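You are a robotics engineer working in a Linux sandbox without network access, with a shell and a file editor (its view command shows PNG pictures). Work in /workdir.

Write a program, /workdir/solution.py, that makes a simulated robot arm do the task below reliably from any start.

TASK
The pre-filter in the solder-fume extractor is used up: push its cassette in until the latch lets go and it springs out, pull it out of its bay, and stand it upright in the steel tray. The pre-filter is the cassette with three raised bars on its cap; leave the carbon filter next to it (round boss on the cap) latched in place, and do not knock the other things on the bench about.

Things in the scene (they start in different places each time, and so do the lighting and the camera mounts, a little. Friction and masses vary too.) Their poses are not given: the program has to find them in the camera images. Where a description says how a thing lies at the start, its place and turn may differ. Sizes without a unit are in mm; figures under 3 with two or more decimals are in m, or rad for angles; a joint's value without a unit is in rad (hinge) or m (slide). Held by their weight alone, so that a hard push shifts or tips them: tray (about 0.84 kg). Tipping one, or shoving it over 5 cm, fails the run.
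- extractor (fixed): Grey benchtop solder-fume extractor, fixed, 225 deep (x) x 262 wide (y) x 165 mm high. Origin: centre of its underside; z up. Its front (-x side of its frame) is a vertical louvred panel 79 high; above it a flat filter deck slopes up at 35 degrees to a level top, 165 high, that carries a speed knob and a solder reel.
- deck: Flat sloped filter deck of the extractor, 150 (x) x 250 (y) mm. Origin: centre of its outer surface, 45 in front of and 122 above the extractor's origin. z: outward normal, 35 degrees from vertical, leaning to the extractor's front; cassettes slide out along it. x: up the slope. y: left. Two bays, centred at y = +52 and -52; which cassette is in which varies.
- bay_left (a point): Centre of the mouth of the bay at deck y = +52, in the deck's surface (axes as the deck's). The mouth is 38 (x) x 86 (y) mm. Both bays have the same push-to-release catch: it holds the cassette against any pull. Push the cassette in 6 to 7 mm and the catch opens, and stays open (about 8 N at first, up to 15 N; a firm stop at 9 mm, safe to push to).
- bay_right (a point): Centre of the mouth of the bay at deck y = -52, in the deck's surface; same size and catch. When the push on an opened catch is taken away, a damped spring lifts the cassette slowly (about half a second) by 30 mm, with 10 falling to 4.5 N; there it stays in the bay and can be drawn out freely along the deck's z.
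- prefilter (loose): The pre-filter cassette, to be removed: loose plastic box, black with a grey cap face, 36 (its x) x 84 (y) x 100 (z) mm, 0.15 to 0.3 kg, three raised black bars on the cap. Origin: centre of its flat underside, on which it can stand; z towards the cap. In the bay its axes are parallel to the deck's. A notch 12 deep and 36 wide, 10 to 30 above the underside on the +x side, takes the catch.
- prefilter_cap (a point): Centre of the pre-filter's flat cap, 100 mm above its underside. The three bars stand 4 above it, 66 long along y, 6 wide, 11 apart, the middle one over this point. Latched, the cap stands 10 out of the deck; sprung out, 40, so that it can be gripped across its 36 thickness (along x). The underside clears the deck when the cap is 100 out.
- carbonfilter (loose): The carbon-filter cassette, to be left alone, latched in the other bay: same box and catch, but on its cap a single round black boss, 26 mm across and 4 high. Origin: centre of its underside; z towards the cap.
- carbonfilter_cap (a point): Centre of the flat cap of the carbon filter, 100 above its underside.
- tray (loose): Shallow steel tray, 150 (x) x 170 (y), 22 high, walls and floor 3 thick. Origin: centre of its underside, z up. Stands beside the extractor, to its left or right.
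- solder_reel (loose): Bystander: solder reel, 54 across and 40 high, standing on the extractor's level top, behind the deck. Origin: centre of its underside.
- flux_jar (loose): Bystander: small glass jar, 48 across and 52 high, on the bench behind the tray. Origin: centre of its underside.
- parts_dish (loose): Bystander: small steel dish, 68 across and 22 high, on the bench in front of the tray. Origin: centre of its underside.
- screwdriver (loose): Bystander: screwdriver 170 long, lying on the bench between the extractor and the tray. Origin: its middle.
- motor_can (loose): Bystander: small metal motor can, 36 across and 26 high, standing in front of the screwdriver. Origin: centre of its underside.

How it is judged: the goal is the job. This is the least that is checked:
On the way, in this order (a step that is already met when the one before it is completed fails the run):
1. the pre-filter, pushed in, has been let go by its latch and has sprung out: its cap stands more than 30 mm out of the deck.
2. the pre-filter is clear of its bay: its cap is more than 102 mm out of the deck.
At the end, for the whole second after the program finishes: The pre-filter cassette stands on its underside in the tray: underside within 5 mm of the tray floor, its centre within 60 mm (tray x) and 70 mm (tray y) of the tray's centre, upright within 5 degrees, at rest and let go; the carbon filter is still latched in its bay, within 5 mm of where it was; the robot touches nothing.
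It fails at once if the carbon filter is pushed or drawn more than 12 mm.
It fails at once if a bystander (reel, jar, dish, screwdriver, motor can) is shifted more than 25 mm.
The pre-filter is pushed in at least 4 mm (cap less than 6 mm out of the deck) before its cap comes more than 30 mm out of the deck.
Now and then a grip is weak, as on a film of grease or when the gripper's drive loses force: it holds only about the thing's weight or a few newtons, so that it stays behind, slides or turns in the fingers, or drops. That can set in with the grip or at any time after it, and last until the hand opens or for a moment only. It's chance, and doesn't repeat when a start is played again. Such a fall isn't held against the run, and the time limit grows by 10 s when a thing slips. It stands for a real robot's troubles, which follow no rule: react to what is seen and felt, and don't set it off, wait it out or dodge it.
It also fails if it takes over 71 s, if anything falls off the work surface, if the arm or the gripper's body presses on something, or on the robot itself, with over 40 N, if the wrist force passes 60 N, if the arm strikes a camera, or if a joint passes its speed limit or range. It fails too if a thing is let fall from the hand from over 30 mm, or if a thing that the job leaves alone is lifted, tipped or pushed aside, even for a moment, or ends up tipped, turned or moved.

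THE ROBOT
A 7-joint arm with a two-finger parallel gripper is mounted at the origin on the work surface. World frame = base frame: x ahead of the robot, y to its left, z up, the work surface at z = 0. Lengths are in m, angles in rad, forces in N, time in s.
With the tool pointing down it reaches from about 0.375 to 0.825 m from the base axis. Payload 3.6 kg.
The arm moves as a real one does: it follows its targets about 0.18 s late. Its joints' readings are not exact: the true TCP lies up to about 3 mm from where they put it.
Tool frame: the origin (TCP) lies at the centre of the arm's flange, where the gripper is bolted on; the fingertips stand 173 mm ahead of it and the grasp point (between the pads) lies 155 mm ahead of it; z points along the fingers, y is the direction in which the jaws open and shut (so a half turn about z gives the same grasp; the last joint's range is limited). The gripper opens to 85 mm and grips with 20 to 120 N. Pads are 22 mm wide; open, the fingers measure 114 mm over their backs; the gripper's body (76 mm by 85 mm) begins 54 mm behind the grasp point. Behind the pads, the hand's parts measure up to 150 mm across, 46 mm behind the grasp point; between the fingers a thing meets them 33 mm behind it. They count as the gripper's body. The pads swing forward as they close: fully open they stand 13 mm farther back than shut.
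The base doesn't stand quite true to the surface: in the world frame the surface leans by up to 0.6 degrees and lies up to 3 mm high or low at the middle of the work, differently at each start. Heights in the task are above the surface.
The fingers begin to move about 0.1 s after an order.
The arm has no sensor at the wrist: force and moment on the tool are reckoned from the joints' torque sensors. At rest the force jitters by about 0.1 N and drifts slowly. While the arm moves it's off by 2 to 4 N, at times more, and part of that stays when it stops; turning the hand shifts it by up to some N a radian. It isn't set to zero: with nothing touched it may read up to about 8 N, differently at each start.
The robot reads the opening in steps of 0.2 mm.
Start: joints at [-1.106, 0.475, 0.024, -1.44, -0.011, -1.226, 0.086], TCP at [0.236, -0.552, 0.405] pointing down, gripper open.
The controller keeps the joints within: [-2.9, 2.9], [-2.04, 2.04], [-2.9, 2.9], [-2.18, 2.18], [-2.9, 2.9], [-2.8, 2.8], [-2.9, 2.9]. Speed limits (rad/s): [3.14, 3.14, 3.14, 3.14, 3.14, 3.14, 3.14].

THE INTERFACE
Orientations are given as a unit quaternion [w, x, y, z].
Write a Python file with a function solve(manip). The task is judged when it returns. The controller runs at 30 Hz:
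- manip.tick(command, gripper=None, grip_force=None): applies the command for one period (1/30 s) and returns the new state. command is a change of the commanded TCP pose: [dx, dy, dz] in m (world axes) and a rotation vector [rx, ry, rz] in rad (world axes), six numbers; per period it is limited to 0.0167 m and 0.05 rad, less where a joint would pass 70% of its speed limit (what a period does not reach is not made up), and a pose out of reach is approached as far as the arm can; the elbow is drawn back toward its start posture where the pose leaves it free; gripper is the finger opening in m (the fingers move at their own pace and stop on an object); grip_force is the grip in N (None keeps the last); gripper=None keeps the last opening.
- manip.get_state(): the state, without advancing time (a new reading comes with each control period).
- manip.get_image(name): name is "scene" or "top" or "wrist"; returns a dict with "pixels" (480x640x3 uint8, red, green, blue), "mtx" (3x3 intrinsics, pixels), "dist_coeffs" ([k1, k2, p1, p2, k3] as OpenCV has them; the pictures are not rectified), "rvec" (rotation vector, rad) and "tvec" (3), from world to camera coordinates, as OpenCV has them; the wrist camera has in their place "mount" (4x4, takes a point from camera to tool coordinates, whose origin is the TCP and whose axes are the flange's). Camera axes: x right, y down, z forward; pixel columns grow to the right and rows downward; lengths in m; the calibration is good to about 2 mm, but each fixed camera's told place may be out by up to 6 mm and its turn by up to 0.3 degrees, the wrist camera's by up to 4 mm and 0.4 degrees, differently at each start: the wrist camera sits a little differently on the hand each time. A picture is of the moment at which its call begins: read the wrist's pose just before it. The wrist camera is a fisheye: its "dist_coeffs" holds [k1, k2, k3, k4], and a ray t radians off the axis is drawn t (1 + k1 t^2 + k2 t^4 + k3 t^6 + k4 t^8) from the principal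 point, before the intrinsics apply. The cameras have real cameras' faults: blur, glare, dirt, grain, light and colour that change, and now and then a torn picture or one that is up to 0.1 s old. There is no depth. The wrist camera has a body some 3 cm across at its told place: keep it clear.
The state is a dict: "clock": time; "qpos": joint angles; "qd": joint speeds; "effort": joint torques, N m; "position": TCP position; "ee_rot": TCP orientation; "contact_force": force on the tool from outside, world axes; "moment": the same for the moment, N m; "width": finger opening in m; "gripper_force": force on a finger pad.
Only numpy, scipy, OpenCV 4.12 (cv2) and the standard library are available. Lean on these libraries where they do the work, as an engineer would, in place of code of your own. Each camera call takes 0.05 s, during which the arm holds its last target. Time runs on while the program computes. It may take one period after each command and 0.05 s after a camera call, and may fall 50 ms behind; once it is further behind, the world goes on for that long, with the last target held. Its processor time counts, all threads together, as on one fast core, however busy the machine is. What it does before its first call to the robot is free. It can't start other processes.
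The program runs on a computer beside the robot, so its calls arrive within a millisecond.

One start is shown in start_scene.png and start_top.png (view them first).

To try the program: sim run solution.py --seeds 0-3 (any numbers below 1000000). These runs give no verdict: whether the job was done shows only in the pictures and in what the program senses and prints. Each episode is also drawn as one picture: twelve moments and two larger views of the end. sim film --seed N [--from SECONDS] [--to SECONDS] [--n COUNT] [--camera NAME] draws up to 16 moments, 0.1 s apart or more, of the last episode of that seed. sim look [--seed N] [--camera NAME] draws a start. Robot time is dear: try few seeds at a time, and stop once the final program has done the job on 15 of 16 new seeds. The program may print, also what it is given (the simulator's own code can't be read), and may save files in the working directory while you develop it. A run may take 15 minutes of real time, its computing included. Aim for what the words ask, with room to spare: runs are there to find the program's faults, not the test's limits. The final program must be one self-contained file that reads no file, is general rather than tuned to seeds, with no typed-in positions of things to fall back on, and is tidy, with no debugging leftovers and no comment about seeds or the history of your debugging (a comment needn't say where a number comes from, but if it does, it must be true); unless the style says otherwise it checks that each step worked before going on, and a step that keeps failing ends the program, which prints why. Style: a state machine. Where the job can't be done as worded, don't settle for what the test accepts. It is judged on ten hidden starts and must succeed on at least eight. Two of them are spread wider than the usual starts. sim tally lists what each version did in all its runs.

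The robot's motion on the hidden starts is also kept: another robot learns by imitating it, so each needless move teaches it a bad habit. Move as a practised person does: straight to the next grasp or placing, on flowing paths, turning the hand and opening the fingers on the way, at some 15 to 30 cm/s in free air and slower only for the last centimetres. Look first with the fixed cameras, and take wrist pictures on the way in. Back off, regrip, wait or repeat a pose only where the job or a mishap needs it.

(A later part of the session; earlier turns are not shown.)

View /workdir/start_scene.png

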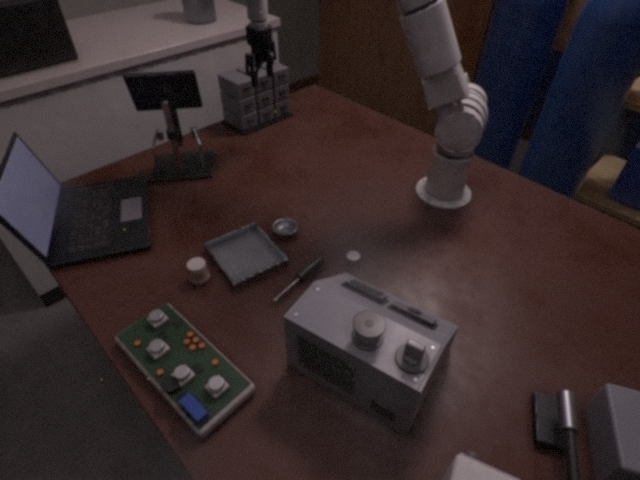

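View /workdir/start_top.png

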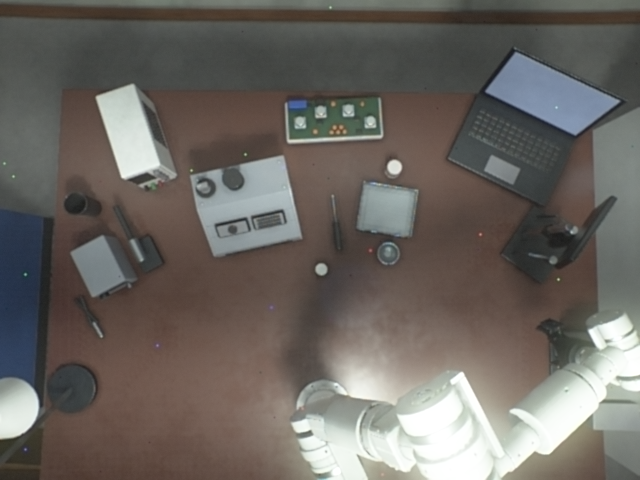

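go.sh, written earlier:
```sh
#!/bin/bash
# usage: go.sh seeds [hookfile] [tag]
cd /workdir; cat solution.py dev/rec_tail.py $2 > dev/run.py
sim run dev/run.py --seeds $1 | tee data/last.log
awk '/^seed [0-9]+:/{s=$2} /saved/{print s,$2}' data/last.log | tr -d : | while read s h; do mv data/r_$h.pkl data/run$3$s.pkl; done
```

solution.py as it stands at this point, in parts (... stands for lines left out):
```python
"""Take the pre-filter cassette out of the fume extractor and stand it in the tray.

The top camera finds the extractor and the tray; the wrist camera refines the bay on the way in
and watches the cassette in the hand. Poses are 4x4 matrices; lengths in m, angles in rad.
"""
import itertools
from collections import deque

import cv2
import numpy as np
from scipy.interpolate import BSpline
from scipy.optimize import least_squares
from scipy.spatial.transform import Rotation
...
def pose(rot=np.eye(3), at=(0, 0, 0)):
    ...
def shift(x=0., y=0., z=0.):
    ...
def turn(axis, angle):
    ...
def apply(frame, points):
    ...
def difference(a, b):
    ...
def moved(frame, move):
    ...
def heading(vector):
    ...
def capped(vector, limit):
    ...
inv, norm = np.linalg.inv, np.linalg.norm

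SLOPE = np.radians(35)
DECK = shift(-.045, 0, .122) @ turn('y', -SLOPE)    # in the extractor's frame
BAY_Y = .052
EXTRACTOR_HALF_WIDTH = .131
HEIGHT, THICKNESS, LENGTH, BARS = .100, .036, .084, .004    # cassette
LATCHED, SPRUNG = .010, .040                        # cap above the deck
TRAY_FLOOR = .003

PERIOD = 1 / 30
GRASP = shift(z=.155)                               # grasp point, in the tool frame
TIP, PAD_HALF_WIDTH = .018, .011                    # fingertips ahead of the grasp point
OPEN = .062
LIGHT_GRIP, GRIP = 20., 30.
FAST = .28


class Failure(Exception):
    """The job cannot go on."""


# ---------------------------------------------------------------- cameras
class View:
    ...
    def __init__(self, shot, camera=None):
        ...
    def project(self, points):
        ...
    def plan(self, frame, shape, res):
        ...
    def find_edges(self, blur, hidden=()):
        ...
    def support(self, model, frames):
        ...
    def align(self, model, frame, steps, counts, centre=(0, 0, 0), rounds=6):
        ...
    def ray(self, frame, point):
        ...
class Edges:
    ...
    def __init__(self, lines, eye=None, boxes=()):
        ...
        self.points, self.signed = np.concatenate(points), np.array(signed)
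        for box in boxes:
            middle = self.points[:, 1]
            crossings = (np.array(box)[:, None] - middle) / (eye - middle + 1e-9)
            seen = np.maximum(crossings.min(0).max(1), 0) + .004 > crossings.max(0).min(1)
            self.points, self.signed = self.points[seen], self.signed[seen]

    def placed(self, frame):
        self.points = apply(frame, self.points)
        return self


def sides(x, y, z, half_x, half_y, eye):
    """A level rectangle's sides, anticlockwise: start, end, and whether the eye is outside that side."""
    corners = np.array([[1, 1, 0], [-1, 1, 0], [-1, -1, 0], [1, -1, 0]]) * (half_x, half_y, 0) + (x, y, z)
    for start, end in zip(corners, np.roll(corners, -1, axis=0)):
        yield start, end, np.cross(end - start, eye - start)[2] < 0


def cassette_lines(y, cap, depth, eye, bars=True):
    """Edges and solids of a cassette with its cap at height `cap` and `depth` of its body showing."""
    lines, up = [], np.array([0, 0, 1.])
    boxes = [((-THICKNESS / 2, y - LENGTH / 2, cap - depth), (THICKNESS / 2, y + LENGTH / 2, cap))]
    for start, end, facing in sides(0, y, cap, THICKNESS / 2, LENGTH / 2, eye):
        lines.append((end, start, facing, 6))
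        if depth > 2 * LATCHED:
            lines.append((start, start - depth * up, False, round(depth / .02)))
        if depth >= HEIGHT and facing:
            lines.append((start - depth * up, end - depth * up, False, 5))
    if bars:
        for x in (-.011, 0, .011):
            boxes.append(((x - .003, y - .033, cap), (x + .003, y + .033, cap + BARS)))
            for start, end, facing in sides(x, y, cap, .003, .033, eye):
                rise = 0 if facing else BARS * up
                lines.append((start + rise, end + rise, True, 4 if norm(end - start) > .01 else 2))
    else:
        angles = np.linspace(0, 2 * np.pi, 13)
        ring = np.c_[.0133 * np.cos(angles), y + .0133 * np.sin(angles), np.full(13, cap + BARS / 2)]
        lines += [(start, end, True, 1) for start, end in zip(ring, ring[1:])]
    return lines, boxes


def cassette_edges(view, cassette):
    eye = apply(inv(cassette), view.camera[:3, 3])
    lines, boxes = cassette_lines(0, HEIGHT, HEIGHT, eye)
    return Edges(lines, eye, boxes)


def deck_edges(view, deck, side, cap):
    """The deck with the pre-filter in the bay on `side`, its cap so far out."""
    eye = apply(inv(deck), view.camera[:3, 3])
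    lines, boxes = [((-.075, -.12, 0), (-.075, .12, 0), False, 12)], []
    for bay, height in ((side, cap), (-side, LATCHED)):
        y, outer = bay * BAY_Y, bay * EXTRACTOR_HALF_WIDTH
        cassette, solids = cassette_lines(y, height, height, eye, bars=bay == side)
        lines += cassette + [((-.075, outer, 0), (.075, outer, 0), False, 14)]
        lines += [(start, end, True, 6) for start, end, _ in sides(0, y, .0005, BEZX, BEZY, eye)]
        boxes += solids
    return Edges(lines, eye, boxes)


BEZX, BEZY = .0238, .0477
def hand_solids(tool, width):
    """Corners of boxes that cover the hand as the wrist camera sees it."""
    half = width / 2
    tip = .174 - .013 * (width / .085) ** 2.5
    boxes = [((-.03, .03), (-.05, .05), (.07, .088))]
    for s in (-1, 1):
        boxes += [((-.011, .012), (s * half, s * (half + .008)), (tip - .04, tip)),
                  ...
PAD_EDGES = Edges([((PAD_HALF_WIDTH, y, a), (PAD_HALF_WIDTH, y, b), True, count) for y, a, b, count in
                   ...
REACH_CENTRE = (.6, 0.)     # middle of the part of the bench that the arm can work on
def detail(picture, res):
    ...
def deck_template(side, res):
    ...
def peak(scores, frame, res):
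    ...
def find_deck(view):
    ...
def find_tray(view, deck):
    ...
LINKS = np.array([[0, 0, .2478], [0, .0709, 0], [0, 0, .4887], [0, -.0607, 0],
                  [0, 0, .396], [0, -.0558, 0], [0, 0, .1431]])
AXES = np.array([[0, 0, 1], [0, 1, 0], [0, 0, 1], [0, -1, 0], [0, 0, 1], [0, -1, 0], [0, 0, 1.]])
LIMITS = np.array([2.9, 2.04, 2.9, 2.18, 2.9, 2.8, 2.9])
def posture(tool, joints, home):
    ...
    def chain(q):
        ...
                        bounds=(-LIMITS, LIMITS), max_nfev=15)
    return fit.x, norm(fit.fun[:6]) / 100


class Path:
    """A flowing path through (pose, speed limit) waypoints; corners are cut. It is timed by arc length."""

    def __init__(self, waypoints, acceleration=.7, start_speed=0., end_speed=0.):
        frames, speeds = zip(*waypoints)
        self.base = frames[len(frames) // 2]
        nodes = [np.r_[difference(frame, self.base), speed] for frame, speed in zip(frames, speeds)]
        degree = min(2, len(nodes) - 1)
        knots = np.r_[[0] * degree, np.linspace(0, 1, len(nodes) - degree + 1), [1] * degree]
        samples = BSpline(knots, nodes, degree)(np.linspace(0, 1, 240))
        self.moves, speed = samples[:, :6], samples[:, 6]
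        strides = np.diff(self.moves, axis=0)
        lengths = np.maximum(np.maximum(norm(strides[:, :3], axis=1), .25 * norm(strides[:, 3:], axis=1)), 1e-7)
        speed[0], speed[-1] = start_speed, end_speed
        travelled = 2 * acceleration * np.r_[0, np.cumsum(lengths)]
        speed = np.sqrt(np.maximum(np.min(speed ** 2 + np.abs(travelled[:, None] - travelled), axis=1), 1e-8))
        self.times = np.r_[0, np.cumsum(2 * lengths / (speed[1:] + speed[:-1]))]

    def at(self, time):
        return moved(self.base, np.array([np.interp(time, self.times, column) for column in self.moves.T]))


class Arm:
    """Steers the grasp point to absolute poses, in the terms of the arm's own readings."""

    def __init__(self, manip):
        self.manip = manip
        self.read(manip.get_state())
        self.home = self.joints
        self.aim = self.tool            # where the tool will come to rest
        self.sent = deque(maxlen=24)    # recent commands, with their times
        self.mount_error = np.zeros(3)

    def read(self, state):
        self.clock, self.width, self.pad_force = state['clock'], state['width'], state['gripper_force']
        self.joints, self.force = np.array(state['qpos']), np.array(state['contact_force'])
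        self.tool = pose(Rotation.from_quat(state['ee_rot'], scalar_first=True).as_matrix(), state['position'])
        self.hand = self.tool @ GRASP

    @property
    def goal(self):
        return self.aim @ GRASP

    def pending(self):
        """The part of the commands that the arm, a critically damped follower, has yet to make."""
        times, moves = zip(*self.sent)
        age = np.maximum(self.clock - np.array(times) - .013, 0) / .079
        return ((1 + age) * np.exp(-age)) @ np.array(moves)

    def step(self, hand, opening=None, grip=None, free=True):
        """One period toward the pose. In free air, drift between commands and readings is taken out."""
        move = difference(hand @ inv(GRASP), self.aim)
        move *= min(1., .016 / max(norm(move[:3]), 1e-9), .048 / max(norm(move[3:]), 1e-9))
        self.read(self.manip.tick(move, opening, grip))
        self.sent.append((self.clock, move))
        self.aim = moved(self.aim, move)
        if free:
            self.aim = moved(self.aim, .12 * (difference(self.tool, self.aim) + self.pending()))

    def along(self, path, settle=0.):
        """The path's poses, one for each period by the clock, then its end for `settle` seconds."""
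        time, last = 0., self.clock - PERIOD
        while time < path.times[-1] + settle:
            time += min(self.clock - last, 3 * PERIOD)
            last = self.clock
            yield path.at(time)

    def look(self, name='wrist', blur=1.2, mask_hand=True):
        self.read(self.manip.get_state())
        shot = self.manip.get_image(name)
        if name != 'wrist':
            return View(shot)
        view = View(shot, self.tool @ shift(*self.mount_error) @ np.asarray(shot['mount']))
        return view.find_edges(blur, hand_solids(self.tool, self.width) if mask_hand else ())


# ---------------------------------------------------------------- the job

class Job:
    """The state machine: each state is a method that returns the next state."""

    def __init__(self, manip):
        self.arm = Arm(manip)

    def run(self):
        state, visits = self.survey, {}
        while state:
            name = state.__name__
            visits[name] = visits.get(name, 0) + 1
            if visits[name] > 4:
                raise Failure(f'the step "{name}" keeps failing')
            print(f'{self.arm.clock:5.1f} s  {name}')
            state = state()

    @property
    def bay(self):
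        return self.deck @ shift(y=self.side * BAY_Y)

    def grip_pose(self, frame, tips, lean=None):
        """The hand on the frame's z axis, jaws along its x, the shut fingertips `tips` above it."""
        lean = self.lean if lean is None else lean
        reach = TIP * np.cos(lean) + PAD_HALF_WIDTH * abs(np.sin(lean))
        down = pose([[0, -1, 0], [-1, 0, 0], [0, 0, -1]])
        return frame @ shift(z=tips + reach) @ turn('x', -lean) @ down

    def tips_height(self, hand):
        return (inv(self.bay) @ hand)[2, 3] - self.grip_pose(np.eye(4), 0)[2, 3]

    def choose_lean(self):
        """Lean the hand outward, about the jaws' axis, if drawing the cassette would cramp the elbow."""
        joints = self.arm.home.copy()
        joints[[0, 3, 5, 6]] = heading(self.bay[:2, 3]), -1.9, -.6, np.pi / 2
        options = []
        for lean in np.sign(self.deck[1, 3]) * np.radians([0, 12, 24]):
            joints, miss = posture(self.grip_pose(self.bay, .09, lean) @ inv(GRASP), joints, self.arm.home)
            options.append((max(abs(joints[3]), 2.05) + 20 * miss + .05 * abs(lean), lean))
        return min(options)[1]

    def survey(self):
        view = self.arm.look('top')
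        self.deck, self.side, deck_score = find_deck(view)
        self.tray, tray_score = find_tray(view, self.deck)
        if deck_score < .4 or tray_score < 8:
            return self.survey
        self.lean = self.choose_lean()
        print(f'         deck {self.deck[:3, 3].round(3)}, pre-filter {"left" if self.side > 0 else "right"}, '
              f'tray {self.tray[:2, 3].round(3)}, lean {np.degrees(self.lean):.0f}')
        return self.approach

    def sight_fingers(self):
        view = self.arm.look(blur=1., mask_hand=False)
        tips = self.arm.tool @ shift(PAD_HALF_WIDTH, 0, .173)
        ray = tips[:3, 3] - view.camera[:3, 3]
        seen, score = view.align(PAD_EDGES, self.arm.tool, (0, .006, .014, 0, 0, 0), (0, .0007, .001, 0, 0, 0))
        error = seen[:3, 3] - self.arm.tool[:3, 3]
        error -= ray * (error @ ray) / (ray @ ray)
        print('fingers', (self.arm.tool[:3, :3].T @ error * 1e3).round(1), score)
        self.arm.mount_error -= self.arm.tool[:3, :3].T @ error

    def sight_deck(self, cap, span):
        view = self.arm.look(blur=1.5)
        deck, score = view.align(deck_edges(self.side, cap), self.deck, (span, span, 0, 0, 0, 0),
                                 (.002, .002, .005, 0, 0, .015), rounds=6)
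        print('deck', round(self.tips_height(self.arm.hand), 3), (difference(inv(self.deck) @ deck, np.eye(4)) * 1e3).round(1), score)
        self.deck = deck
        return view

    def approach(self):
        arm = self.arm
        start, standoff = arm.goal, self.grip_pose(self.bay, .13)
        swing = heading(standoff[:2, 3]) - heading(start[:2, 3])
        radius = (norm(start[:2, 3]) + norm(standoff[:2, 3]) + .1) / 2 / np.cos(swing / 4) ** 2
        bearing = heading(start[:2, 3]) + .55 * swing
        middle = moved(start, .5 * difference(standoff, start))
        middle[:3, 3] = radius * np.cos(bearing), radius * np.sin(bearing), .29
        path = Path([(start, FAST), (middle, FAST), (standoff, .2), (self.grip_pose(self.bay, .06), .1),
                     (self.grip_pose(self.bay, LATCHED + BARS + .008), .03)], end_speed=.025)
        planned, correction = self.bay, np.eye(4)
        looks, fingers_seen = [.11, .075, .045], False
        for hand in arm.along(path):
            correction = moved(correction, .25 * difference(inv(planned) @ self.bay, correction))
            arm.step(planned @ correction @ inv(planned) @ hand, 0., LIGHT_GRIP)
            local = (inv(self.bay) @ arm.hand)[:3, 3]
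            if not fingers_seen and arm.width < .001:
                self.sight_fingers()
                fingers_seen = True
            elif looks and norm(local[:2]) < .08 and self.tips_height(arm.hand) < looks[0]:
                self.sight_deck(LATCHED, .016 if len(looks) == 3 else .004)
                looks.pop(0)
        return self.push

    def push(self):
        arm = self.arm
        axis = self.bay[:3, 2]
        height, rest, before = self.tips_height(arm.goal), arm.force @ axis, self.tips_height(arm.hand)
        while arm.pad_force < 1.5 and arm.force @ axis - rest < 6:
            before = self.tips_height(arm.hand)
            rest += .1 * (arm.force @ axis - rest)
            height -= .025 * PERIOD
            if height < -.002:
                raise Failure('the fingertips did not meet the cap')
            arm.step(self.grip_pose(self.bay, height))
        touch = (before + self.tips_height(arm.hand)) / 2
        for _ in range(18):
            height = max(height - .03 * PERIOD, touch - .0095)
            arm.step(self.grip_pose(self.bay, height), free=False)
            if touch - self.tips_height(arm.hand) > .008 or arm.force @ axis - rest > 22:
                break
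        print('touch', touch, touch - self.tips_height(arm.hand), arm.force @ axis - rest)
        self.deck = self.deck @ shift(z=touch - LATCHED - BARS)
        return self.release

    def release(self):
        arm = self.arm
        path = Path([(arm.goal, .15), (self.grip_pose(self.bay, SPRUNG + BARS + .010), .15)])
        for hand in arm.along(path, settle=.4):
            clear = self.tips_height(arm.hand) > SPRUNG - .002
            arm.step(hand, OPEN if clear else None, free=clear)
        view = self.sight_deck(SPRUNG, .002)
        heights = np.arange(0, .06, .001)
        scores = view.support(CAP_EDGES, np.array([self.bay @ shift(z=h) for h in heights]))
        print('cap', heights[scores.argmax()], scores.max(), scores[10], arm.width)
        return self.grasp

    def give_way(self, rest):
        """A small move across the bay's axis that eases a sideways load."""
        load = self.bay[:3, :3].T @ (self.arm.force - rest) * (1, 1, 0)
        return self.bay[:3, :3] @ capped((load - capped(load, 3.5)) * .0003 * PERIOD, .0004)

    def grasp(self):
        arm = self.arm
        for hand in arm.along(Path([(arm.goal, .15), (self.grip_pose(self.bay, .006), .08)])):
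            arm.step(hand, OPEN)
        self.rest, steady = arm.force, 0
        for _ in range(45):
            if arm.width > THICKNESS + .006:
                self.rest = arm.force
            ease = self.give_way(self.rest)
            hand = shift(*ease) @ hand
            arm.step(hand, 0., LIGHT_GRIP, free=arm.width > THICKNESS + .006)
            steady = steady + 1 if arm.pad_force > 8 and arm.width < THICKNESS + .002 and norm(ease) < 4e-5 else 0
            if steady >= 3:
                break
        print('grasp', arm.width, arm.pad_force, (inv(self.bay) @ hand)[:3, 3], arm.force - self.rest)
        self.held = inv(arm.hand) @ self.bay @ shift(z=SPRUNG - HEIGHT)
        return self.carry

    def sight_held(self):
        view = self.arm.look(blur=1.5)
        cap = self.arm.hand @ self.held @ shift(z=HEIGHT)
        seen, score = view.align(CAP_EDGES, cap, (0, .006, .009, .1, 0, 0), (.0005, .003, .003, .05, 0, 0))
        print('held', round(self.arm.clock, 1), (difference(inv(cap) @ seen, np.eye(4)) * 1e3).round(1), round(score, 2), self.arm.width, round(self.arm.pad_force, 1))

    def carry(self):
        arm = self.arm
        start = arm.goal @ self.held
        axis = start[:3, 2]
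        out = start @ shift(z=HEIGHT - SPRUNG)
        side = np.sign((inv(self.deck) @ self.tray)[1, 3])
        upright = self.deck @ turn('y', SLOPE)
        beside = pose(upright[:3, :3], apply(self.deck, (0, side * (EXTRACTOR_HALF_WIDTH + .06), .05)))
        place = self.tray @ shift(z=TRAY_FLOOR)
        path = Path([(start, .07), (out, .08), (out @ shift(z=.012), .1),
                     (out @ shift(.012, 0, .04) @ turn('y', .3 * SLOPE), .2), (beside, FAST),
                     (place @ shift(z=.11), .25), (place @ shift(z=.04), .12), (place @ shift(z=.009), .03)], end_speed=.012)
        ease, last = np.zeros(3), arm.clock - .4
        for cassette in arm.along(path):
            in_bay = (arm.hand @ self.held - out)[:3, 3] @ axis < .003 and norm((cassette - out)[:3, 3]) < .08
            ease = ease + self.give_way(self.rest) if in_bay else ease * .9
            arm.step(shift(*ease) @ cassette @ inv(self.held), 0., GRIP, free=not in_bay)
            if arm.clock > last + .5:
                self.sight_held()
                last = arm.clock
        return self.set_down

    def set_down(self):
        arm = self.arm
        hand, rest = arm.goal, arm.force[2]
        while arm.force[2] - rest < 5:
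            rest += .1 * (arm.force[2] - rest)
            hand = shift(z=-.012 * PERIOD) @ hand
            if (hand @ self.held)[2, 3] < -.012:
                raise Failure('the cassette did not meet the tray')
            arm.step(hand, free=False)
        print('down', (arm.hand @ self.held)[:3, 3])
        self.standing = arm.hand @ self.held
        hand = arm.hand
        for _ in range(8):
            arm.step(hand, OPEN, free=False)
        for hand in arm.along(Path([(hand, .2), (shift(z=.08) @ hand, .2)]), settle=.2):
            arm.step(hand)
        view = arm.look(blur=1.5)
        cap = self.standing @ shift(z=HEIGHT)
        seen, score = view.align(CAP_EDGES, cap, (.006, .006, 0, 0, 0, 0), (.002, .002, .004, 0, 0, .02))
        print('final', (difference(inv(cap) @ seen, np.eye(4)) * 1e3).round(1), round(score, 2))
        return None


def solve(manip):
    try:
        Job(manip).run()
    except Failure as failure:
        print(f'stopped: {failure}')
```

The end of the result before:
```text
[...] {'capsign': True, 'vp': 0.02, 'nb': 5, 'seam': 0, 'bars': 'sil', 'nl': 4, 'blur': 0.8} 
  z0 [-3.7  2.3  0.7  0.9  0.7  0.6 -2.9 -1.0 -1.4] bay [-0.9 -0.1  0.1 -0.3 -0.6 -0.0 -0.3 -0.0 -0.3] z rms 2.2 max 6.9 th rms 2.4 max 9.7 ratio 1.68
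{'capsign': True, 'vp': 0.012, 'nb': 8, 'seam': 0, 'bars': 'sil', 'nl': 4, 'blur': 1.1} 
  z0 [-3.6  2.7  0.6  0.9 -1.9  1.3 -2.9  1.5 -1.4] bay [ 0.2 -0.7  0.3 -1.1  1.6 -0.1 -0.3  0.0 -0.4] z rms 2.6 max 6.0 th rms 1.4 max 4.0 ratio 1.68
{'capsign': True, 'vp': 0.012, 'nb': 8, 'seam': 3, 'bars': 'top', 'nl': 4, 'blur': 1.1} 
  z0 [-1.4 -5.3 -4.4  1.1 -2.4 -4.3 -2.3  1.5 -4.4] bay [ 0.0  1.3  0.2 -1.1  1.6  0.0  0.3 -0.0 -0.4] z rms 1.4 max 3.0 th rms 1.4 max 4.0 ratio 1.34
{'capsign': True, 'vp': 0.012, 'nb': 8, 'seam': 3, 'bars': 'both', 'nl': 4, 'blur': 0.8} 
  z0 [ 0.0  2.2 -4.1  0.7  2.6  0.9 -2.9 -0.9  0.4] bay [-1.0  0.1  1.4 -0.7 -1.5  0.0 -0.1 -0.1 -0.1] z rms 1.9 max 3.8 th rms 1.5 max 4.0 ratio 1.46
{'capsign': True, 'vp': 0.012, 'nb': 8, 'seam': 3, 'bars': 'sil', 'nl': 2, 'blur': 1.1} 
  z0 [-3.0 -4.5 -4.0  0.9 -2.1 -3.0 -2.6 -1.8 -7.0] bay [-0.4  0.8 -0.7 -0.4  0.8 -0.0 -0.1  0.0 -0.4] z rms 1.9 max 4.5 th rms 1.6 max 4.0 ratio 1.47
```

```bash
cd /workdir; python3 - <<'E'
s=open('solution.py').read()
a=s.index("def cassette_lines(");b=s.index("def deck_edges")
s=s[:a]+'''def cassette_lines(y, cap, depth, eye, bars=True):
    """Edges and solids of a cassette with its cap at height `cap` and `depth` of its body showing."""
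    lines, up = [], np.array([0, 0, 1.])
    boxes = [((-THICKNESS / 2, y - LENGTH / 2, cap - depth), (THICKNESS / 2, y + LENGTH / 2, cap))]
    for start, end, facing in sides(0, y, cap, THICKNESS / 2, LENGTH / 2, eye):
        narrow = norm(end - start) < LENGTH - .001
        lines.append((end, start, facing and narrow and eye[2] > cap, 6))
        if depth > 2 * LATCHED:
            lines.append((start, start - depth * up, False, round(depth / .012)))
        if depth >= HEIGHT:
            lines.append((start - depth * up, end - depth * up, False, 8))
            if narrow:
                lines.append((start - SEAM * up, end - SEAM * up, False, 3))
    if bars:
        for x in (-.011, 0, .011):
            boxes.append(((x - .003, y - .033, cap), (x + .003, y + .033, cap + BARS)))
            for start, end, facing in sides(x, y, cap, .003, .033, eye):
                long = norm(end - start) > .01
                rise = BARS * up * (long or not facing)
                lines.append((start + rise, end + rise, not long and eye[2] > cap, 4 if long else 2))
    else:
        angles = np.linspace(0, 2 * np.pi, 13)
        ring = np.c_[.0133 * np.cos(angles), y + .0133 * np.sin(angles), np.full(13, cap + BARS / 2)]
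        lines += [(start, end, True, 1) for start, end in zip(ring, ring[1:])]
    return lines, boxes


def cassette_edges(view, cassette, depth=HEIGHT):
    eye = apply(inv(cassette), view.camera[:3, 3])
    lines, boxes = cassette_lines(0, HEIGHT, depth, eye)
    return Edges(lines, eye, boxes)


'''+s[b:]
s=s.replace("BEZX, BEZY = .0238, .0477\n","").replace("BEZX, BEZY","*BEZEL")
s=s.replace("LATCHED, SPRUNG = ","SEAM = .070                                         # a line on its narrow sides, below the cap\nBEZEL = .0238, .0477                                # half sizes of the dark frame round a bay\nLATCHED, SPRUNG = ")
s=s.replace('''
    def placed(self, frame):
        self.points = apply(frame, self.points)
        return self
''','')
a=s.index("class Arm:")
s=s[:a]+'''class Arm:
    """Steers the grasp point to absolute poses, in the terms of the arm's own readings."""

    def __init__(self, manip):
        self.manip = manip
        self.read(manip.get_state())
        self.home = self.joints
        self.previous = self.hand       # the hand one period ago
        self.aim = self.tool            # where the tool will come to rest
        self.sent = deque(maxlen=24)    # recent commands, with their times
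        self.unloaded = self.force      # the force reading with nothing touched
        self.mount_error = np.zeros(3)  # of the wrist camera, in the tool frame

    def read(self, state):
        self.clock, self.width, self.pad_force = state['clock'], state['width'], state['gripper_force']
        self.joints, self.force = np.array(state['qpos']), np.array(state['contact_force'])
        self.tool = pose(Rotation.from_quat(state['ee_rot'], scalar_first=True).as_matrix(), state['position'])
        self.hand = self.tool @ GRASP

    @property
    def goal(self):
        return self.aim @ GRASP

    @property
    def load(self):
        return self.force - self.unloaded

    def pending(self):
        """The part of the commands that the arm, a critically damped follower, has yet to make."""
        times, moves = zip(*self.sent)
        age = np.maximum(self.clock - np.array(times) - .013, 0) / .079
        return ((1 + age) * np.exp(-age)) @ np.array(moves)

    def step(self, hand, opening=None, grip=None, free=True):
        """One period toward the pose. In free air, drift in the position and force readings is taken out."""
        if free:
            self.unloaded = self.unloaded + .12 * self.load
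        move = difference(hand @ inv(GRASP), self.aim)
        move *= min(1., .016 / max(norm(move[:3]), 1e-9), .048 / max(norm(move[3:]), 1e-9))
        self.previous = self.hand
        self.read(self.manip.tick(move, opening, grip))
        self.sent.append((self.clock, move))
        self.aim = moved(self.aim, move)
        if free:
            self.aim = moved(self.aim, .12 * (difference(self.tool, self.aim) + self.pending()))

    def follow(self, waypoints, opening=None, settle=0.):
        for hand in Path(waypoints).poses(settle):
            self.step(hand, opening)

    def look(self, blur=1.1, mask_hand=True):
        """A wrist picture, ready for edge matching."""
        self.read(self.manip.get_state())
        shot = self.manip.get_image('wrist')
        view = View(shot, self.tool @ shift(*self.mount_error) @ np.asarray(shot['mount']))
        return view.find_edges(blur, hand_solids(self.tool, self.width) if mask_hand else ())


# ---------------------------------------------------------------- the job

class Job:
    """The state machine: each state is a method that returns the next state."""

    def __init__(self, manip):
        self.arm = Arm(manip)
        self.overview = None                # the first top picture
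        self.deck = self.tray = None        # poses
        self.side = 0                       # the pre-filter's bay: +1 left, -1 right
        self.lean = 0.                      # of the hand against the cassette, about the jaws' axis
        self.held = self.held_seen = None   # the cassette in the hand: as known, and as the camera has it
        self.standing = None                # where it was let go

    def run(self):
        state, visits = self.survey, Counter()
        while state:
            visits[state] += 1
            if visits[state] > TRIES:
                raise Failure(f'the step "{state.__name__}" keeps failing')
            self.say(state.__name__)
            state = state()

    def say(self, text):
        print(f'{self.arm.clock:5.1f} s  {text}')

    # ---- poses

    @property
    def bay(self):
        return self.deck @ shift(y=self.side * BAY_Y)

    def tips_height(self, hand):
        return (inv(self.bay) @ hand)[2, 3] - over(np.eye(4), 0, self.lean)[2, 3]

    def drawn(self, hand):
        """Height of the held cassette's underside above the deck."""
        return (inv(self.bay) @ hand @ self.held)[2, 3]

    def choose_lean(self):
        """Lean the hand outward if drawing the cassette straight would cramp the elbow."""
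        joints = self.arm.home.copy()
        joints[[0, 3, 5, 6]] = heading(self.bay[:2, 3]), -1.9, -.6, np.pi / 2
        options = []
        for lean in np.sign(self.deck[1, 3]) * np.radians([0, 12, 24]):
            joints, miss = posture(over(self.bay, .09, lean) @ inv(GRASP), joints, self.arm.home)
            options.append((max(abs(joints[3]), 2.05) + 20 * miss + .05 * abs(lean), lean))
        return min(options)[1]

    # ---- senses

    def sight_fingers(self):
        """Correct the wrist camera's place by where it sees the shut fingertips."""
        view, tool = self.arm.look(blur=1., mask_hand=False), self.arm.tool
        seen, score = view.align(PAD_EDGES, tool, [(0, .0007, 0, 0, 0, 0), (0, 0, .001, 0, 0, 0)], (9, 14))
        error, ray = (inv(tool) @ seen)[:3, 3], view.ray(tool, (PAD_HALF_WIDTH, 0, .173))
        print('DBG fingers', (error * 1e3).round(1), score)
        if score > .2:
            self.arm.mount_error -= error - ray * (error @ ray)

    def sight_deck(self, view, cap, span, depth_free):
        centre = np.array([0, self.side * BAY_Y - .03, LATCHED])
        steps = [(.002, 0, 0, 0, 0, 0), (0, .002, 0, 0, 0, 0), (0, 0, 0, 0, 0, .012)]
        if depth_free:
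            steps.append((*.005 * view.ray(self.deck, centre), 0, 0, 0))
        counts = [round(span / .002)] * 2 + [0] * (len(steps) - 2)
        deck, score = view.align(deck_edges(view, self.deck, self.side, cap), self.deck, steps, counts, centre)
        print('DBG deck', round(self.tips_height(self.arm.hand), 3), (difference(inv(self.deck) @ deck, np.eye(4))[[0, 1, 2, 5]] * 1e3).round(1), score)
        return deck, score

    def sight_cap(self, view, lowest, highest):
        """The best support for the pre-filter's cap within a range of heights."""
        cassette = self.bay @ shift(z=lowest - HEIGHT)
        frames = np.array([cassette @ shift(z=rise) for rise in np.arange(0, highest - lowest, .0005)])
        return view.support(cassette_edges(view, cassette, LATCHED), frames).max()

    def sight_held(self, depth, slide, sway, tilt):
        """Where the camera sees the cassette in the hand, searching so far along its z, its y and about its x.

        Also returns how much better that fits than where it was last seen.
        """
        view = self.arm.look()
        cassette = self.arm.hand @ self.held_seen
        model, centre = cassette_edges(view, cassette, depth), np.array([0, -.035, HEIGHT])
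        steps = [(0, 0, .0015, 0, 0, 0), (0, .001, 0, 0, 0, 0), (.0005, 0, 0, 0, 0, 0), (0, 0, 0, .045, 0, 0)]
        counts = [round(slide / .0015), round(sway / .001), 0, round(tilt / .045)]
        free = 4 if tilt else 3
        seen, score = view.align(model, cassette, steps[:free], counts[:free], centre)
        before = view.support(model, cassette[None])[0]
        print('DBG held', round(self.arm.clock, 1), (difference(inv(cassette) @ seen, np.eye(4))[:4] * 1e3).round(1), round(score, 2), round(before, 2), round(self.arm.pad_force, 1))
        return inv(self.arm.hand) @ seen, score / max(before, .01)

    def touching_cap(self):
        return self.arm.width < .004 and self.arm.pad_force > 1.5 or self.arm.load @ self.bay[:3, 2] > 7

    def holding(self):
        return self.arm.width > THICKNESS - .004

    def give_way(self):
        """A small move across the bay's axis that eases a sideways load."""
        load = self.bay[:3, :3].T @ self.arm.load * (1, 1, 0)
        return self.bay[:3, :3] @ capped((load - capped(load, 4.)) * .0003 * PERIOD, .0004)

    # ---- states

    def survey(self):
        """Find the deck, the pre-filter's bay and the tray in the top picture."""
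        self.overview = View(self.arm.manip.get_image('top'))
        self.deck, self.side, deck_score = find_deck(self.overview)
        self.tray, tray_score = find_tray(self.overview, self.deck)
        if deck_score < .4 or tray_score < 8:
            self.say('the extractor or the tray is not clearly seen')
            return self.survey
        self.say(f'deck at {self.deck[:2, 3].round(3)}, tray at {self.tray[:2, 3].round(3)}, '
                 f'pre-filter on the {"left" if self.side > 0 else "right"}')
        return self.approach

    def approach(self):
        """Swing to the bay and go down its axis, shutting the fingers and taking pictures on the way."""
        arm = self.arm
        self.lean = self.choose_lean()
        planned = self.bay
        path = Path(swing(arm.goal, over(planned, .14, self.lean), .2)
                    + [(over(planned, .07, self.lean), .12), (over(planned, LATCHED + BARS + .007, self.lean), .04)],
                    end_speed=TOUCH_SPEED)
        surveyed, sightings, bars_lead = self.deck, [], 0.
        looks, correction = [.10, .07, .045], np.eye(4)
        for hand in path.poses():
            correction = moved(correction, .25 * difference(inv(planned) @ self.bay, correction))
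            was_open = arm.width > .001
            arm.step(planned @ correction @ inv(planned) @ hand, 0., GRIP)
            height = self.tips_height(arm.hand)
            on_axis = norm((inv(self.bay) @ arm.hand)[:2, 3]) < .05
            if on_axis and height < .05 and self.touching_cap():
                break
            if was_open and arm.width <= .001:
                self.sight_fingers()
            elif looks and on_axis and height < looks[0]:
                looks.pop(0)
                view = arm.look(blur=1.1 if len(sightings) else 1.5)
                deck, score = self.sight_deck(view, LATCHED, .018 if len(sightings) < 2 else .008, True)
                if score < MIN_SUPPORT:
                    continue
                sightings.append(difference(deck, surveyed))
                self.deck = moved(surveyed, np.median(sightings, axis=0)) if len(sightings) > 2 else deck
                bars_lead += score - view.support(deck_edges(view, deck, -self.side, LATCHED), deck[None])[0]
                if bars_lead < -.04:
                    self.say('the bars are on the other cassette')
                    self.side = -self.side
                    return self.approach
        return self.push

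    def push(self):
        """Feel for the cap, then push it in past the point at which the catch opens."""
        arm = self.arm
        height = self.tips_height(arm.goal)
        while not self.touching_cap():
            height -= TOUCH_SPEED * PERIOD
            if height < 0:
                raise Failure('the fingertips did not meet the cap')
            arm.step(over(self.bay, height, self.lean), 0.)
        touch = (self.tips_height(arm.previous) + self.tips_height(arm.hand)) / 2
        if touch > SPRUNG - .008:
            return self.release
        while touch - self.tips_height(arm.hand) < .0085 and arm.load @ self.bay[:3, 2] < 20:
            height = max(height - .04 * PERIOD, touch - .0095) if height > touch - .0095 else height - .005 * PERIOD
            if height < touch - .015:
                raise Failure('the arm does not follow the push')
            arm.step(over(self.bay, height, self.lean), free=False)
        print('DBG touch', round(touch, 4), round(touch - self.tips_height(arm.hand), 4), arm.load @ self.bay[:3, 2])
        self.deck = self.deck @ shift(z=touch - LATCHED - BARS)
        return self.release

    def release(self):
        """Take the push away, opening the fingers once they are clear, and see that the cassette has sprung out."""
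        arm = self.arm
        followed = False
        for hand in Path([(arm.goal, .15), (over(self.bay, SPRUNG + BARS + .010, self.lean), .15)]).poses(settle=.35):
            height = self.tips_height(arm.hand)
            followed |= height > LATCHED + BARS + .005 and arm.pad_force > .3
            clear = height > SPRUNG - .004
            arm.step(hand, OPEN if clear else None, free=clear)
        view = arm.look()
        out, latched = self.sight_cap(view, SPRUNG - .005, SPRUNG + .005), self.sight_cap(view, 0, LATCHED + .005)
        print('DBG cap', followed, out, latched)
        if not followed and out < latched:
            self.say('the cassette has not sprung out')
            arm.follow([(arm.goal, .1)] * 2, opening=0., settle=.5)
            return self.push
        deck, score = self.sight_deck(view, SPRUNG, .004, False)
        if score > MIN_SUPPORT:
            self.deck = moved(self.deck, .6 * difference(deck, self.deck))
        return self.grasp

    def grasp(self):
        """Go down over the cassette and close on it, letting the hand centre itself."""
        arm = self.arm
        hand = over(self.bay, .006, self.lean)
        arm.follow([(arm.goal, .15), (hand, .1)], OPEN)
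        steady = 0
        for _ in range(45):
            ease = self.give_way()
            hand = shift(*ease) @ hand
            arm.step(hand, 0., GRIP, free=arm.width > THICKNESS + .006)
            steady = steady + 1 if arm.width < THICKNESS + .002 and norm(ease) < 4e-5 else 0
            if steady >= 3:
                break
        print('DBG grasp', arm.width, arm.pad_force, ((inv(self.bay) @ hand)[:3, 3] * 1e3).round(1), arm.load.round(1))
        if abs(arm.width - THICKNESS) > .004:
            self.say('the fingers did not close on the cassette')
            return self.regrip
        self.held = self.held_seen = inv(arm.hand) @ self.bay @ shift(z=SPRUNG - HEIGHT)
        self.held_seen = self.sight_held(SPRUNG, .003, .005, 0)[0]
        return self.draw

    def regrip(self):
        """Let the cassette settle back in its bay."""
        self.arm.follow([(self.arm.goal, .1)] * 2, OPEN, settle=.4)
        return self.release

    def draw(self):
        """Pull the cassette out along the bay's axis, watching that it comes with the hand."""
        arm = self.arm
        start, axis = arm.goal, self.bay[:3, 2]
        end = shift(*axis * (.010 - self.drawn(start))) @ start
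        ease, looks = np.zeros(3), [-.042, -.018]
        for hand in Path([(start, .09), (end, .09)], end_speed=.09).poses():
            ease += self.give_way()
            arm.step(shift(*ease) @ hand, free=False)
            slipped = not self.holding()
            if looks and self.drawn(arm.hand) > looks[0]:
                looks.pop(0)
                seen, gain = self.sight_held(SPRUNG, .024, .001, 0)
                slipped |= (inv(self.held_seen) @ seen)[2, 3] < -.005 and gain > 1.15
            if slipped:
                self.say('the cassette stays behind in the fingers')
                return self.regrip
            if norm(arm.load) > 35:
                self.say('the cassette is stuck')
                return self.regrip
        return self.carry

    def carry(self):
        """Lift it clear of the deck, turning it upright, and take it over the tray."""
        arm = self.arm
        start = arm.goal @ self.held
        toward = np.sign((inv(self.deck) @ self.tray)[1, 3])
        beside = self.deck @ shift(0, toward * (EXTRACTOR_HALF_WIDTH + .06), .05) @ turn('y', SLOPE)
        route = [(start, .1), (start @ shift(.004, 0, .03) @ turn('y', .2 * SLOPE), .2), (beside, FAST)]
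        return self.bring(route, start_speed=.09)

    def bring(self, route, start_speed=0.):
        """Follow the route on to just above the tray's floor, with a look at the cassette on the way down."""
        arm = self.arm
        place = shift(*self.tray[:2, 3], TRAY_FLOOR) @ turn('z', np.clip(heading(self.tray[:2, 0]), -.4, .4))
        route = route + [(place @ shift(z=.11), .25), (place @ shift(z=.05), .14), (place @ shift(z=.009), .04)]
        waypoints = [(cassette @ inv(self.held), speed) for cassette, speed in route]
        looked = False
        for hand in Path(waypoints, start_speed, LOWER_SPEED).poses():
            arm.step(hand)
            if not self.holding():
                self.say('the cassette has dropped')
                return self.search
            x, y, height = (inv(place) @ arm.hand @ self.held)[:3, 3]
            if height < .045 and np.hypot(x, y) < .03 and arm.load[2] > 10:
                break
            if not looked and height < .07 and np.hypot(x, y) < .06:
                looked = True
                self.sight_held(HEIGHT, .009, .003, .2)
        return self.set_down

    def set_down(self):
        """Lower it until the tray bears it."""
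        arm = self.arm
        hand = arm.goal
        while arm.load[2] < 6:
            hand = shift(z=-LOWER_SPEED * PERIOD) @ hand
            if not self.holding():
                self.say('the cassette has dropped')
                return self.search
            if (hand @ self.held)[2, 3] < -.012:
                break
            arm.step(hand)
        print('DBG down', (arm.hand @ self.held)[:3, 3].round(4))
        return self.let_go

    def let_go(self):
        """Open, rise clear and see that it stands."""
        arm = self.arm
        hand, standing = arm.hand, arm.hand @ self.held
        for _ in range(7):
            arm.step(hand, OPEN, free=False)
        arm.follow([(hand, .2), (shift(z=.07) @ hand, .2)], settle=.2)
        view = arm.look()
        steps = [(.002, 0, 0, 0, 0, 0), (0, .002, 0, 0, 0, 0), (0, 0, .004, 0, 0, 0), (0, 0, 0, 0, 0, .03)]
        seen, score = view.align(cassette_edges(view, standing), standing, steps, (3, 6, 1, 0))
        print('DBG final', (difference(inv(standing) @ seen, np.eye(4)) * 1e3).round(1), round(score, 2))
        return None

    def search(self):
        self.arm.follow([(self.arm.goal, .1)] * 2, OPEN, settle=1.5)
        self.arm.look()
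        raise Failure('dropped')


def solve(manip):
    try:
        Job(manip).run()
    except Failure as failure:
        print(f'stopped: {failure}')
'''
s=s.replace("from collections import deque","from collections import Counter, deque")
s=s.replace("LIGHT_GRIP, GRIP = 20., 30.\nFAST = .28\n","GRIP = 25.\nFAST, TOUCH_SPEED, LOWER_SPEED = .28, .025, .018\nMIN_SUPPORT = .12\nTRIES = 5\n")
s=s.replace("def __init__(self, waypoints, acceleration=.7, start_speed=0., end_speed=0.):","def __init__(self, waypoints, start_speed=0., end_speed=0., acceleration=.7):")
s=s.replace('''    def at(self, time):
        return moved(self.base, np.array([np.interp(time, self.times, column) for column in self.moves.T]))
''','''    def poses(self, settle=0.):
        """One pose for each period; the last one is held for `settle` seconds."""
        for time in np.arange(PERIOD, self.times[-1] + PERIOD + settle, PERIOD):
            yield moved(self.base, np.array([np.interp(time, self.times, column) for column in self.moves.T]))


def over(frame, tips, lean):
    """The hand on the frame's z axis, jaws along its x, camera to the right, the shut fingertips `tips` above it."""
    reach = TIP * np.cos(lean) + PAD_HALF_WIDTH * abs(np.sin(lean))
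    return frame @ shift(z=tips + reach) @ turn('x', -lean) @ pose([[0, -1, 0], [-1, 0, 0], [0, 0, -1]])


def swing(start, end, end_speed):
    """Waypoints from one hand pose to another, above the things on the bench and round the robot's base."""
    waypoints = [(start, FAST), (end, end_speed)]
    if norm((end - start)[:2, 3]) > .2:
        angle = heading(end[:2, 3]) - heading(start[:2, 3])
        radius = (norm(start[:2, 3]) + norm(end[:2, 3]) + .1) / 2 / np.cos(angle / 4) ** 2
        bearing = heading(start[:2, 3]) + .55 * angle
        middle = moved(start, .5 * difference(end, start))
        middle[:3, 3] = radius * np.cos(bearing), radius * np.sin(bearing), .29
        waypoints.insert(1, (middle, FAST))
    return waypoints
''')
open('solution.py','w').write(s)
E
sed -i '/^for name,vals/,$d' dev/t9.py; python3 dev/t9.py 0 1 2 3 4 5 6 7 8 9
```

```text
0 1 [-1.5  0.4 -1.2 -2.2] 0.39 alt 0.35  52 ms
0 1 [-0.4  0.5  0.1  5.6] 0.40 alt 0.35  36 ms
0 1 [-0.4  0.5  0.7  2.6] 0.40 alt 0.33  34 ms
0 1 [ 0.0 -0.0  0.0 -0.0] 0.42 alt 0.34  34 ms
   top [ 3.9  6.0 -6.7 -8.3] touch z 2.8  caps [0.6 1.6 2.2 2.3 2.0 2.5 2.8 2.2 1.4 1.1]
1 -1 [0.3 0.2 2.5 3.1] 0.33 alt 0.26  45 ms
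1 -1 [-0.2 -0.1  1.9  4.9] 0.26 alt 0.20  35 ms
1 -1 [-0.3  0.1  3.6  3.5] 0.22 alt 0.16  31 ms
1 -1 [ 0.0 -0.0 -0.0 -0.0] 0.33 alt 0.18  31 ms
   top [ 0.2 12.5  2.8 -0.1] touch z 5.2  caps [1.5 2.0 2.6 3.2 3.1 3.9 4.5 4.1 2.6 2.0]
2 -1 [-1.0 -2.8  4.7 -1.6] 0.19 alt 0.15  40 ms
2 -1 [ 0.4 -0.9 -0.6  0.8] 0.24 alt 0.18  32 ms
2 -1 [ 1.0 -0.8  0.5  1.2] 0.21 alt 0.16  34 ms
2 -1 [ 0.0 -0.0  0.0 -0.0] 0.25 alt 0.13  31 ms
   top [ 7.9  2.6 -3.0  7.8] touch z 4.7  caps [2.1 1.2 2.5 2.6 2.7 3.1 3.4 2.9 2.2 1.8]
3 1 [  1.6   0.6  -0.3 -17.2] 0.57 alt 0.46  48 ms
3 1 [  0.8   0.0  -0.3 -20.0] 0.51 alt 0.40  34 ms
3 1 [  0.4  -0.4   0.8 -17.8] 0.45 alt 0.36  33 ms
3 1 [-0.0  0.0 -0.0 -0.0] 0.46 alt 0.30  32 ms
   top [  3.9  -2.3   1.6 -20.6] touch z 1.1  caps [2.2 2.8 1.9 3.3 4.0 5.3 5.7 3.6 2.5 2.4]
4 -1 [-0.1 -0.4 -4.4 -2.4] 0.24 alt 0.19  42 ms
4 -1 [ 0.7 -0.4 -2.4  1.5] 0.27 alt 0.20  32 ms
4 -1 [ 0.9 -0.5 -2.6  3.6] 0.25 alt 0.18  34 ms
4 -1 [ 0.0 -0.0  0.0 -0.0] 0.28 alt 0.15  32 ms
   top [-0.0 -2.3 -2.6 -6.0] touch z 0.7  caps [1.8 1.1 2.2 2.9 3.0 3.8 4.0 3.4 2.5 1.8]
5 1 [  1.2   0.6   0.6 -10.1] 0.55 alt 0.45  44 ms
5 1 [ 0.5  0.1  0.5 -8.7] 0.45 alt 0.34  33 ms
5 1 [  0.2  -0.5   1.5 -10.6] 0.39 alt 0.27  32 ms
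5 1 [ 0.0 -0.0  0.0  0.0] 0.48 alt 0.26  32 ms
   top [ 1.6  1.6  3.4 -6.7] touch z 2.2  caps [2.2 2.6 2.1 2.7 4.0 4.8 5.5 3.1 2.0 2.1]
6 -1 [-0.7 -0.0  0.0  1.2] 0.21 alt 0.16  47 ms
6 -1 [ 0.2 -0.6  2.2  3.1] 0.24 alt 0.19  35 ms
6 -1 [ 0.1 -0.5  1.7  6.2] 0.23 alt 0.18  32 ms
6 -1 [ 0.0 -0.0  0.0 -0.0] 0.29 alt 0.16  34 ms
   top [ 0.0 -0.5 -4.0  2.8] touch z 0.1  caps [0.4 0.9 2.0 2.4 2.5 3.3 3.9 3.2 2.0 1.7]
7 1 [ 0.8  0.9  0.7 -9.1] 0.54 alt 0.44  45 ms
7 1 [  0.4   0.2   0.7 -12.8] 0.47 alt 0.37  41 ms
7 1 [ -0.1  -0.6   2.2 -12.6] 0.41 alt 0.31  37 ms
7 1 [0.0 0.0 0.0 0.0] 0.42 alt 0.26  36 ms
   top [ 2.3 -0.6 -0.4 -7.5] touch z 2.1  caps [1.6 1.9 1.4 2.1 3.5 4.6 4.9 3.3 1.8 1.9]
8 1 [ -1.1   0.3  -0.6 -10.8] 0.43 alt 0.37  52 ms
8 1 [ 0.1  0.4  0.5 -6.4] 0.48 alt 0.39  33 ms
8 1 [ 0.5  0.2  1.0 -6.2] 0.46 alt 0.37  34 ms
8 1 [ 0.0 -0.0  0.0 -0.0] 0.51 alt 0.37  35 ms
   top [ 5.2 -0.9 -2.4 -1.7] touch z 0.7  caps [2.4 1.9 2.4 3.6 4.1 4.3 4.3 3.8 3.2 2.5]
9 -1 [ 0.4 -0.3 -0.3 -4.2] 0.32 alt 0.24  66 ms
9 -1 [ 0.3 -0.3  1.0  2.5] 0.24 alt 0.19  36 ms
9 -1 [ 0.4  0.1  0.1 -0.1] 0.20 alt 0.16  32 ms
9 -1 [-0.0  0.0 -0.0 -0.0] 0.23 alt 0.13  31 ms
   top [ 7.6  3.3 -4.7 -7.0] touch z 1.6  caps [1.7 1.0 2.3 1.9 1.6 2.4 2.8 2.4 1.6 1.2]
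```

```bash
cd /workdir; python3 - <<'E'
s=open('solution.py').read()
s=s.replace('''cap, span, depth_free):''','''cap, span, all_axes):''')
s=s.replace('''(0, .002, 0, 0, 0, 0), (0, 0, 0, 0, 0, .012)]
        if depth_free:
            steps.append((*.005 * view.ray(self.deck, centre), 0, 0, 0))''','''(0, .002, 0, 0, 0, 0)]
        if all_axes:
            steps += [(*.005 * view.ray(self.deck, centre), 0, 0, 0), (0, 0, 0, 0, 0, .012)]''')
s=s.replace("self.deck = moved(self.deck, .6 * difference(deck, self.deck))","self.deck = moved(self.deck, .7 * difference(deck, self.deck))")
open('solution.py','w').write(s)
E
dev/go.sh 10-15 | grep -v -E "s  (survey|approach|push|release|grasp|draw|carry|set_down)$|saved|printed|drawn"
```

```text
seed 10: ran (14.88 s, 0.27 s of it while the program computed)
  peaks (forces smoothed over 0.04 s; joint_speed as a share of its limit): {'wrist_N': 14.06, 'joint_speed': 0.6}
      0.0 s  deck at [0.567 0.218], tray at [ 0.633 -0.281], pre-filter on the right
    DBG fingers [ 0.  -2.5 -5.8] 0.6627629
    DBG deck 0.099 [-2.3 -0.4  0.1 -9.8] 0.2748082
    DBG deck 0.07 [-0.7  0.3  0.4 20.6] 0.25879994
    DBG deck 0.043 [ 0.9 -0.   0.   0.1] 0.24080862
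    DBG touch 0.0195 0.0088 12.327192735343859
    DBG cap True 0.3153654 0.23914193
    DBG deck 0.053 [-1.2  0.3  0.   0. ] 0.2712186
    DBG grasp 0.0356 32.36792027950287 [ 0. -0. 24.] [-1.7 -0.7  0.8]
    DBG held 7.8 [-0.5  1.2 -4.1  0. ] 0.23 0.18 32.4
    DBG held 8.3 [ 0.2  0.7 -1.6 -0. ] 0.25 0.24 31.6
    DBG held 8.7 [ 0.2  0.9 -1.3 -0. ] 0.25 0.22 31.6
    DBG held 11.3 [  0.7  -1.3   1.  -12.4] 0.32 0.26 31.6
    DBG down [ 0.6316 -0.284   0.0056]
     12.4 s  let_go
    DBG final [ 1.5  1.3 -8.2  0.   0.  -0. ] 0.51
seed 11: ran (15.88 s, 0.27 s of it while the program computed)
  peaks (forces smoothed over 0.04 s; joint_speed as a share of its limit): {'wrist_N': 16.78, 'joint_speed': 0.66}
      0.0 s  deck at [0.5   0.235], tray at [ 0.503 -0.215], pre-filter on the right
    DBG fingers [ 0.   1.  -7.6] 0.7008085
    DBG deck 0.098 [-0.3  3.4 -6.8  1.9] 0.34044698
    DBG deck 0.068 [ 0.9  0.1 -0.9 -1.7] 0.30455077
    DBG deck 0.045 [ 0.8 -0.3  1.1 -5. ] 0.26772296
    DBG touch 0.0182 0.0087 15.477315087091942
    DBG cap True 0.38084677 0.29527894
    DBG deck 0.054 [-1.5 -0.   0.  -0. ] 0.2994861
    DBG grasp 0.0356 32.00188905000687 [ 1.7 -0.6 24. ] [ 2.3 -3.1  8.1]
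    DBG held 9.0 [ 0.6  1.6 -5.1  0. ] 0.31 0.27 32.0
    DBG held 9.5 [ 0.   0.7 -1.3 -0. ] 0.32 0.31 31.2
    DBG held 9.8 [ 0.   0.3 -1.  -0. ] 0.33 0.32 31.2
    DBG held 12.2 [ 0.3  0.4 -1.3 -3.4] 0.38 0.37 31.0
    DBG down [ 0.5029 -0.2145  0.0036]
     13.4 s  let_go
    DBG final [ 0.7  2.7 -7.2 -0.   0.  -0. ] 0.56
seed 12: ran (13.22 s, 0.3 s of it while the program computed)
  peaks (forces smoothed over 0.04 s; joint_speed as a share of its limit): {'wrist_N': 14.87, 'joint_speed': 0.49}
      0.0 s  deck at [ 0.512 -0.225], tray at [0.515 0.17 ], pre-filter on the left
    DBG fingers [ 0.  -1.5 -2.9] 0.43663317
    DBG deck 0.097 [ 1.4 -6.5  2.1 -3. ] 0.55803484
    DBG deck 0.07 [-0.5 -0.4  0.4  0. ] 0.51588434
    DBG deck 0.044 [-0.1 -0.3  0.4  3.9] 0.46749553
    DBG touch 0.0139 0.0087 13.187107291451165
    DBG cap True 0.41693506 0.21936765
    DBG deck 0.053 [-0.5 -0.2  0.  -0. ] 0.43247232
    DBG grasp 0.0356 32.61630713939667 [ 0.   0.  26.9] [-2.2 -1.1  1.5]
    DBG held 6.6 [ 0.2  1.5 -1.1 -0. ] 0.2 0.19 32.6
    DBG held 7.1 [-0.1 -0.   0.   0. ] 0.21 0.21 32.1
    DBG held 7.4 [-0.1  0.7 -0.6 -0. ] 0.22 0.21 32.1
    DBG held 9.6 [ -0.1  -1.4  -1.8 -14.7] 0.37 0.26 32.1
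    DBG down [0.5153 0.1707 0.0037]
     10.8 s  let_go
    DBG final [-0.5  0.2 -0.9 -0.  -0.  15.1] 0.57
seed 13: ran (13.63 s, 0.28 s of it while the program computed)
  peaks (forces smoothed over 0.04 s; joint_speed as a share of its limit): {'wrist_N': 13.13, 'joint_speed': 0.51}
      0.0 s  deck at [ 0.499 -0.194], tray at [0.593 0.295], pre-filter on the left
    DBG fingers [-0.   1.2 -5.1] 0.6847993
    DBG deck 0.099 [-4.7 -5.7  2.7 -4.4] 0.57638764
    DBG deck 0.068 [-0.2 -0.   0.3 -1.4] 0.4948846
    DBG deck 0.045 [ 0.4 -0.1  0.7  0.8] 0.44411218
    DBG touch 0.0145 0.0086 13.073295301793191
    DBG cap True 0.5564737 0.3103417
    DBG deck 0.054 [ 0.  -0.2  0.   0. ] 0.47599205
    DBG grasp 0.0356 32.34435260295868 [ 0.   0.  26.9] [-2.3  0.7  0.9]
    DBG held 6.7 [ 0.2  3.4 -2.   0. ] 0.26 0.24 32.3
    DBG held 7.2 [-0.2 -0.5  0.4  0. ] 0.26 0.26 31.9
    DBG held 7.5 [-0.2 -0.6  0.4  0. ] 0.26 0.26 31.9
    DBG held 10.0 [  0.6  -1.5  -6.3 -38.8] 0.35 0.29 31.9
    DBG down [0.5932 0.2944 0.0041]
     11.2 s  let_go
    DBG final [ 0.   0.3 -0.8 -0.  -0.  -4.1] 0.64
seed 14: ran (13.02 s, 0.28 s of it while the program computed)
  peaks (forces smoothed over 0.04 s; joint_speed as a share of its limit): {'wrist_N': 14.35, 'joint_speed': 0.46}
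      0.0 s  deck at [ 0.532 -0.225], tray at [0.511 0.142], pre-filter on the left
    DBG fingers [ 0.   0.8 -7.3] 0.35810643
    DBG deck 0.096 [ 0.5 -6.5  0.6  2.3] 0.5725863
    DBG deck 0.067 [-0.6 -0.4  0.8 -2. ] 0.5242956
    DBG deck 0.045 [-0.1 -0.2  0.6  3.3] 0.45949832
    DBG touch 0.0151 0.0087 13.311440437116614
    DBG cap True 0.3725495 0.24174063
    DBG deck 0.054 [-1.1 -0.4  0.   0. ] 0.45737004
    DBG grasp 0.0356 32.59762108325958 [-0.   0.  25.9] [-4.5  2.   0.8]
    DBG held 6.4 [ 0.3  1.1 -2.5  0. ] 0.25 0.24 32.6
    DBG held 6.9 [ 0.6  0.  -0.2 -0. ] 0.28 0.26 31.6
    DBG held 7.2 [ 0.7 -0.2 -0.   0. ] 0.28 0.26 31.6
    DBG held 9.4 [ 0.9 -0.4  0.1  0. ] 0.39 0.3 32.0
    DBG down [0.5104 0.1401 0.003 ]
     10.6 s  let_go
    DBG final [ 0.9  0.8 -2.1 -0.   0.   8.8] 0.54
seed 15: ran (15.28 s, 0.27 s of it while the program computed)
  peaks (forces smoothed over 0.04 s; joint_speed as a share of its limit): {'wrist_N': 22.39, 'joint_speed': 0.61}
      0.0 s  deck at [0.546 0.253], tray at [ 0.547 -0.145], pre-filter on the right
    DBG fingers [ 0.  -4.5 -4.3] 0.40653694
    DBG deck 0.097 [-2.6 -3.6  1.9 -5.7] 0.3578443
    DBG deck 0.069 [ 0.3 -0.3 -0.5  1.6] 0.31618923
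    DBG deck 0.043 [ 0.1 -0.   0.7 -0.5] 0.25776416
    DBG touch 0.014 0.0085 13.760628568297333
    DBG cap True 0.37096965 0.2653155
    DBG deck 0.054 [-0.3  0.8  0.   0. ] 0.30853188
    DBG grasp 0.0356 32.46498495340347 [ 0.  0. 24.] [ 1.1 -5.8  6.1]
    DBG held 8.4 [ 0.8  2.3 -5.2 -0. ] 0.29 0.25 32.5
    DBG held 8.9 [ 0.2  0.5 -1.2  0. ] 0.29 0.29 31.7
    DBG held 9.2 [ 0.3  0.7 -1.6  0. ] 0.29 0.28 31.7
    DBG held 11.4 [-0.4 -0.   1.1  1.8] 0.33 0.32 31.9
    DBG down [ 0.5459 -0.1457  0.0008]
     12.8 s  let_go
    DBG final [ 1.   2.2 -3.2  0.   0.  -0.9] 0.48
6 run
```

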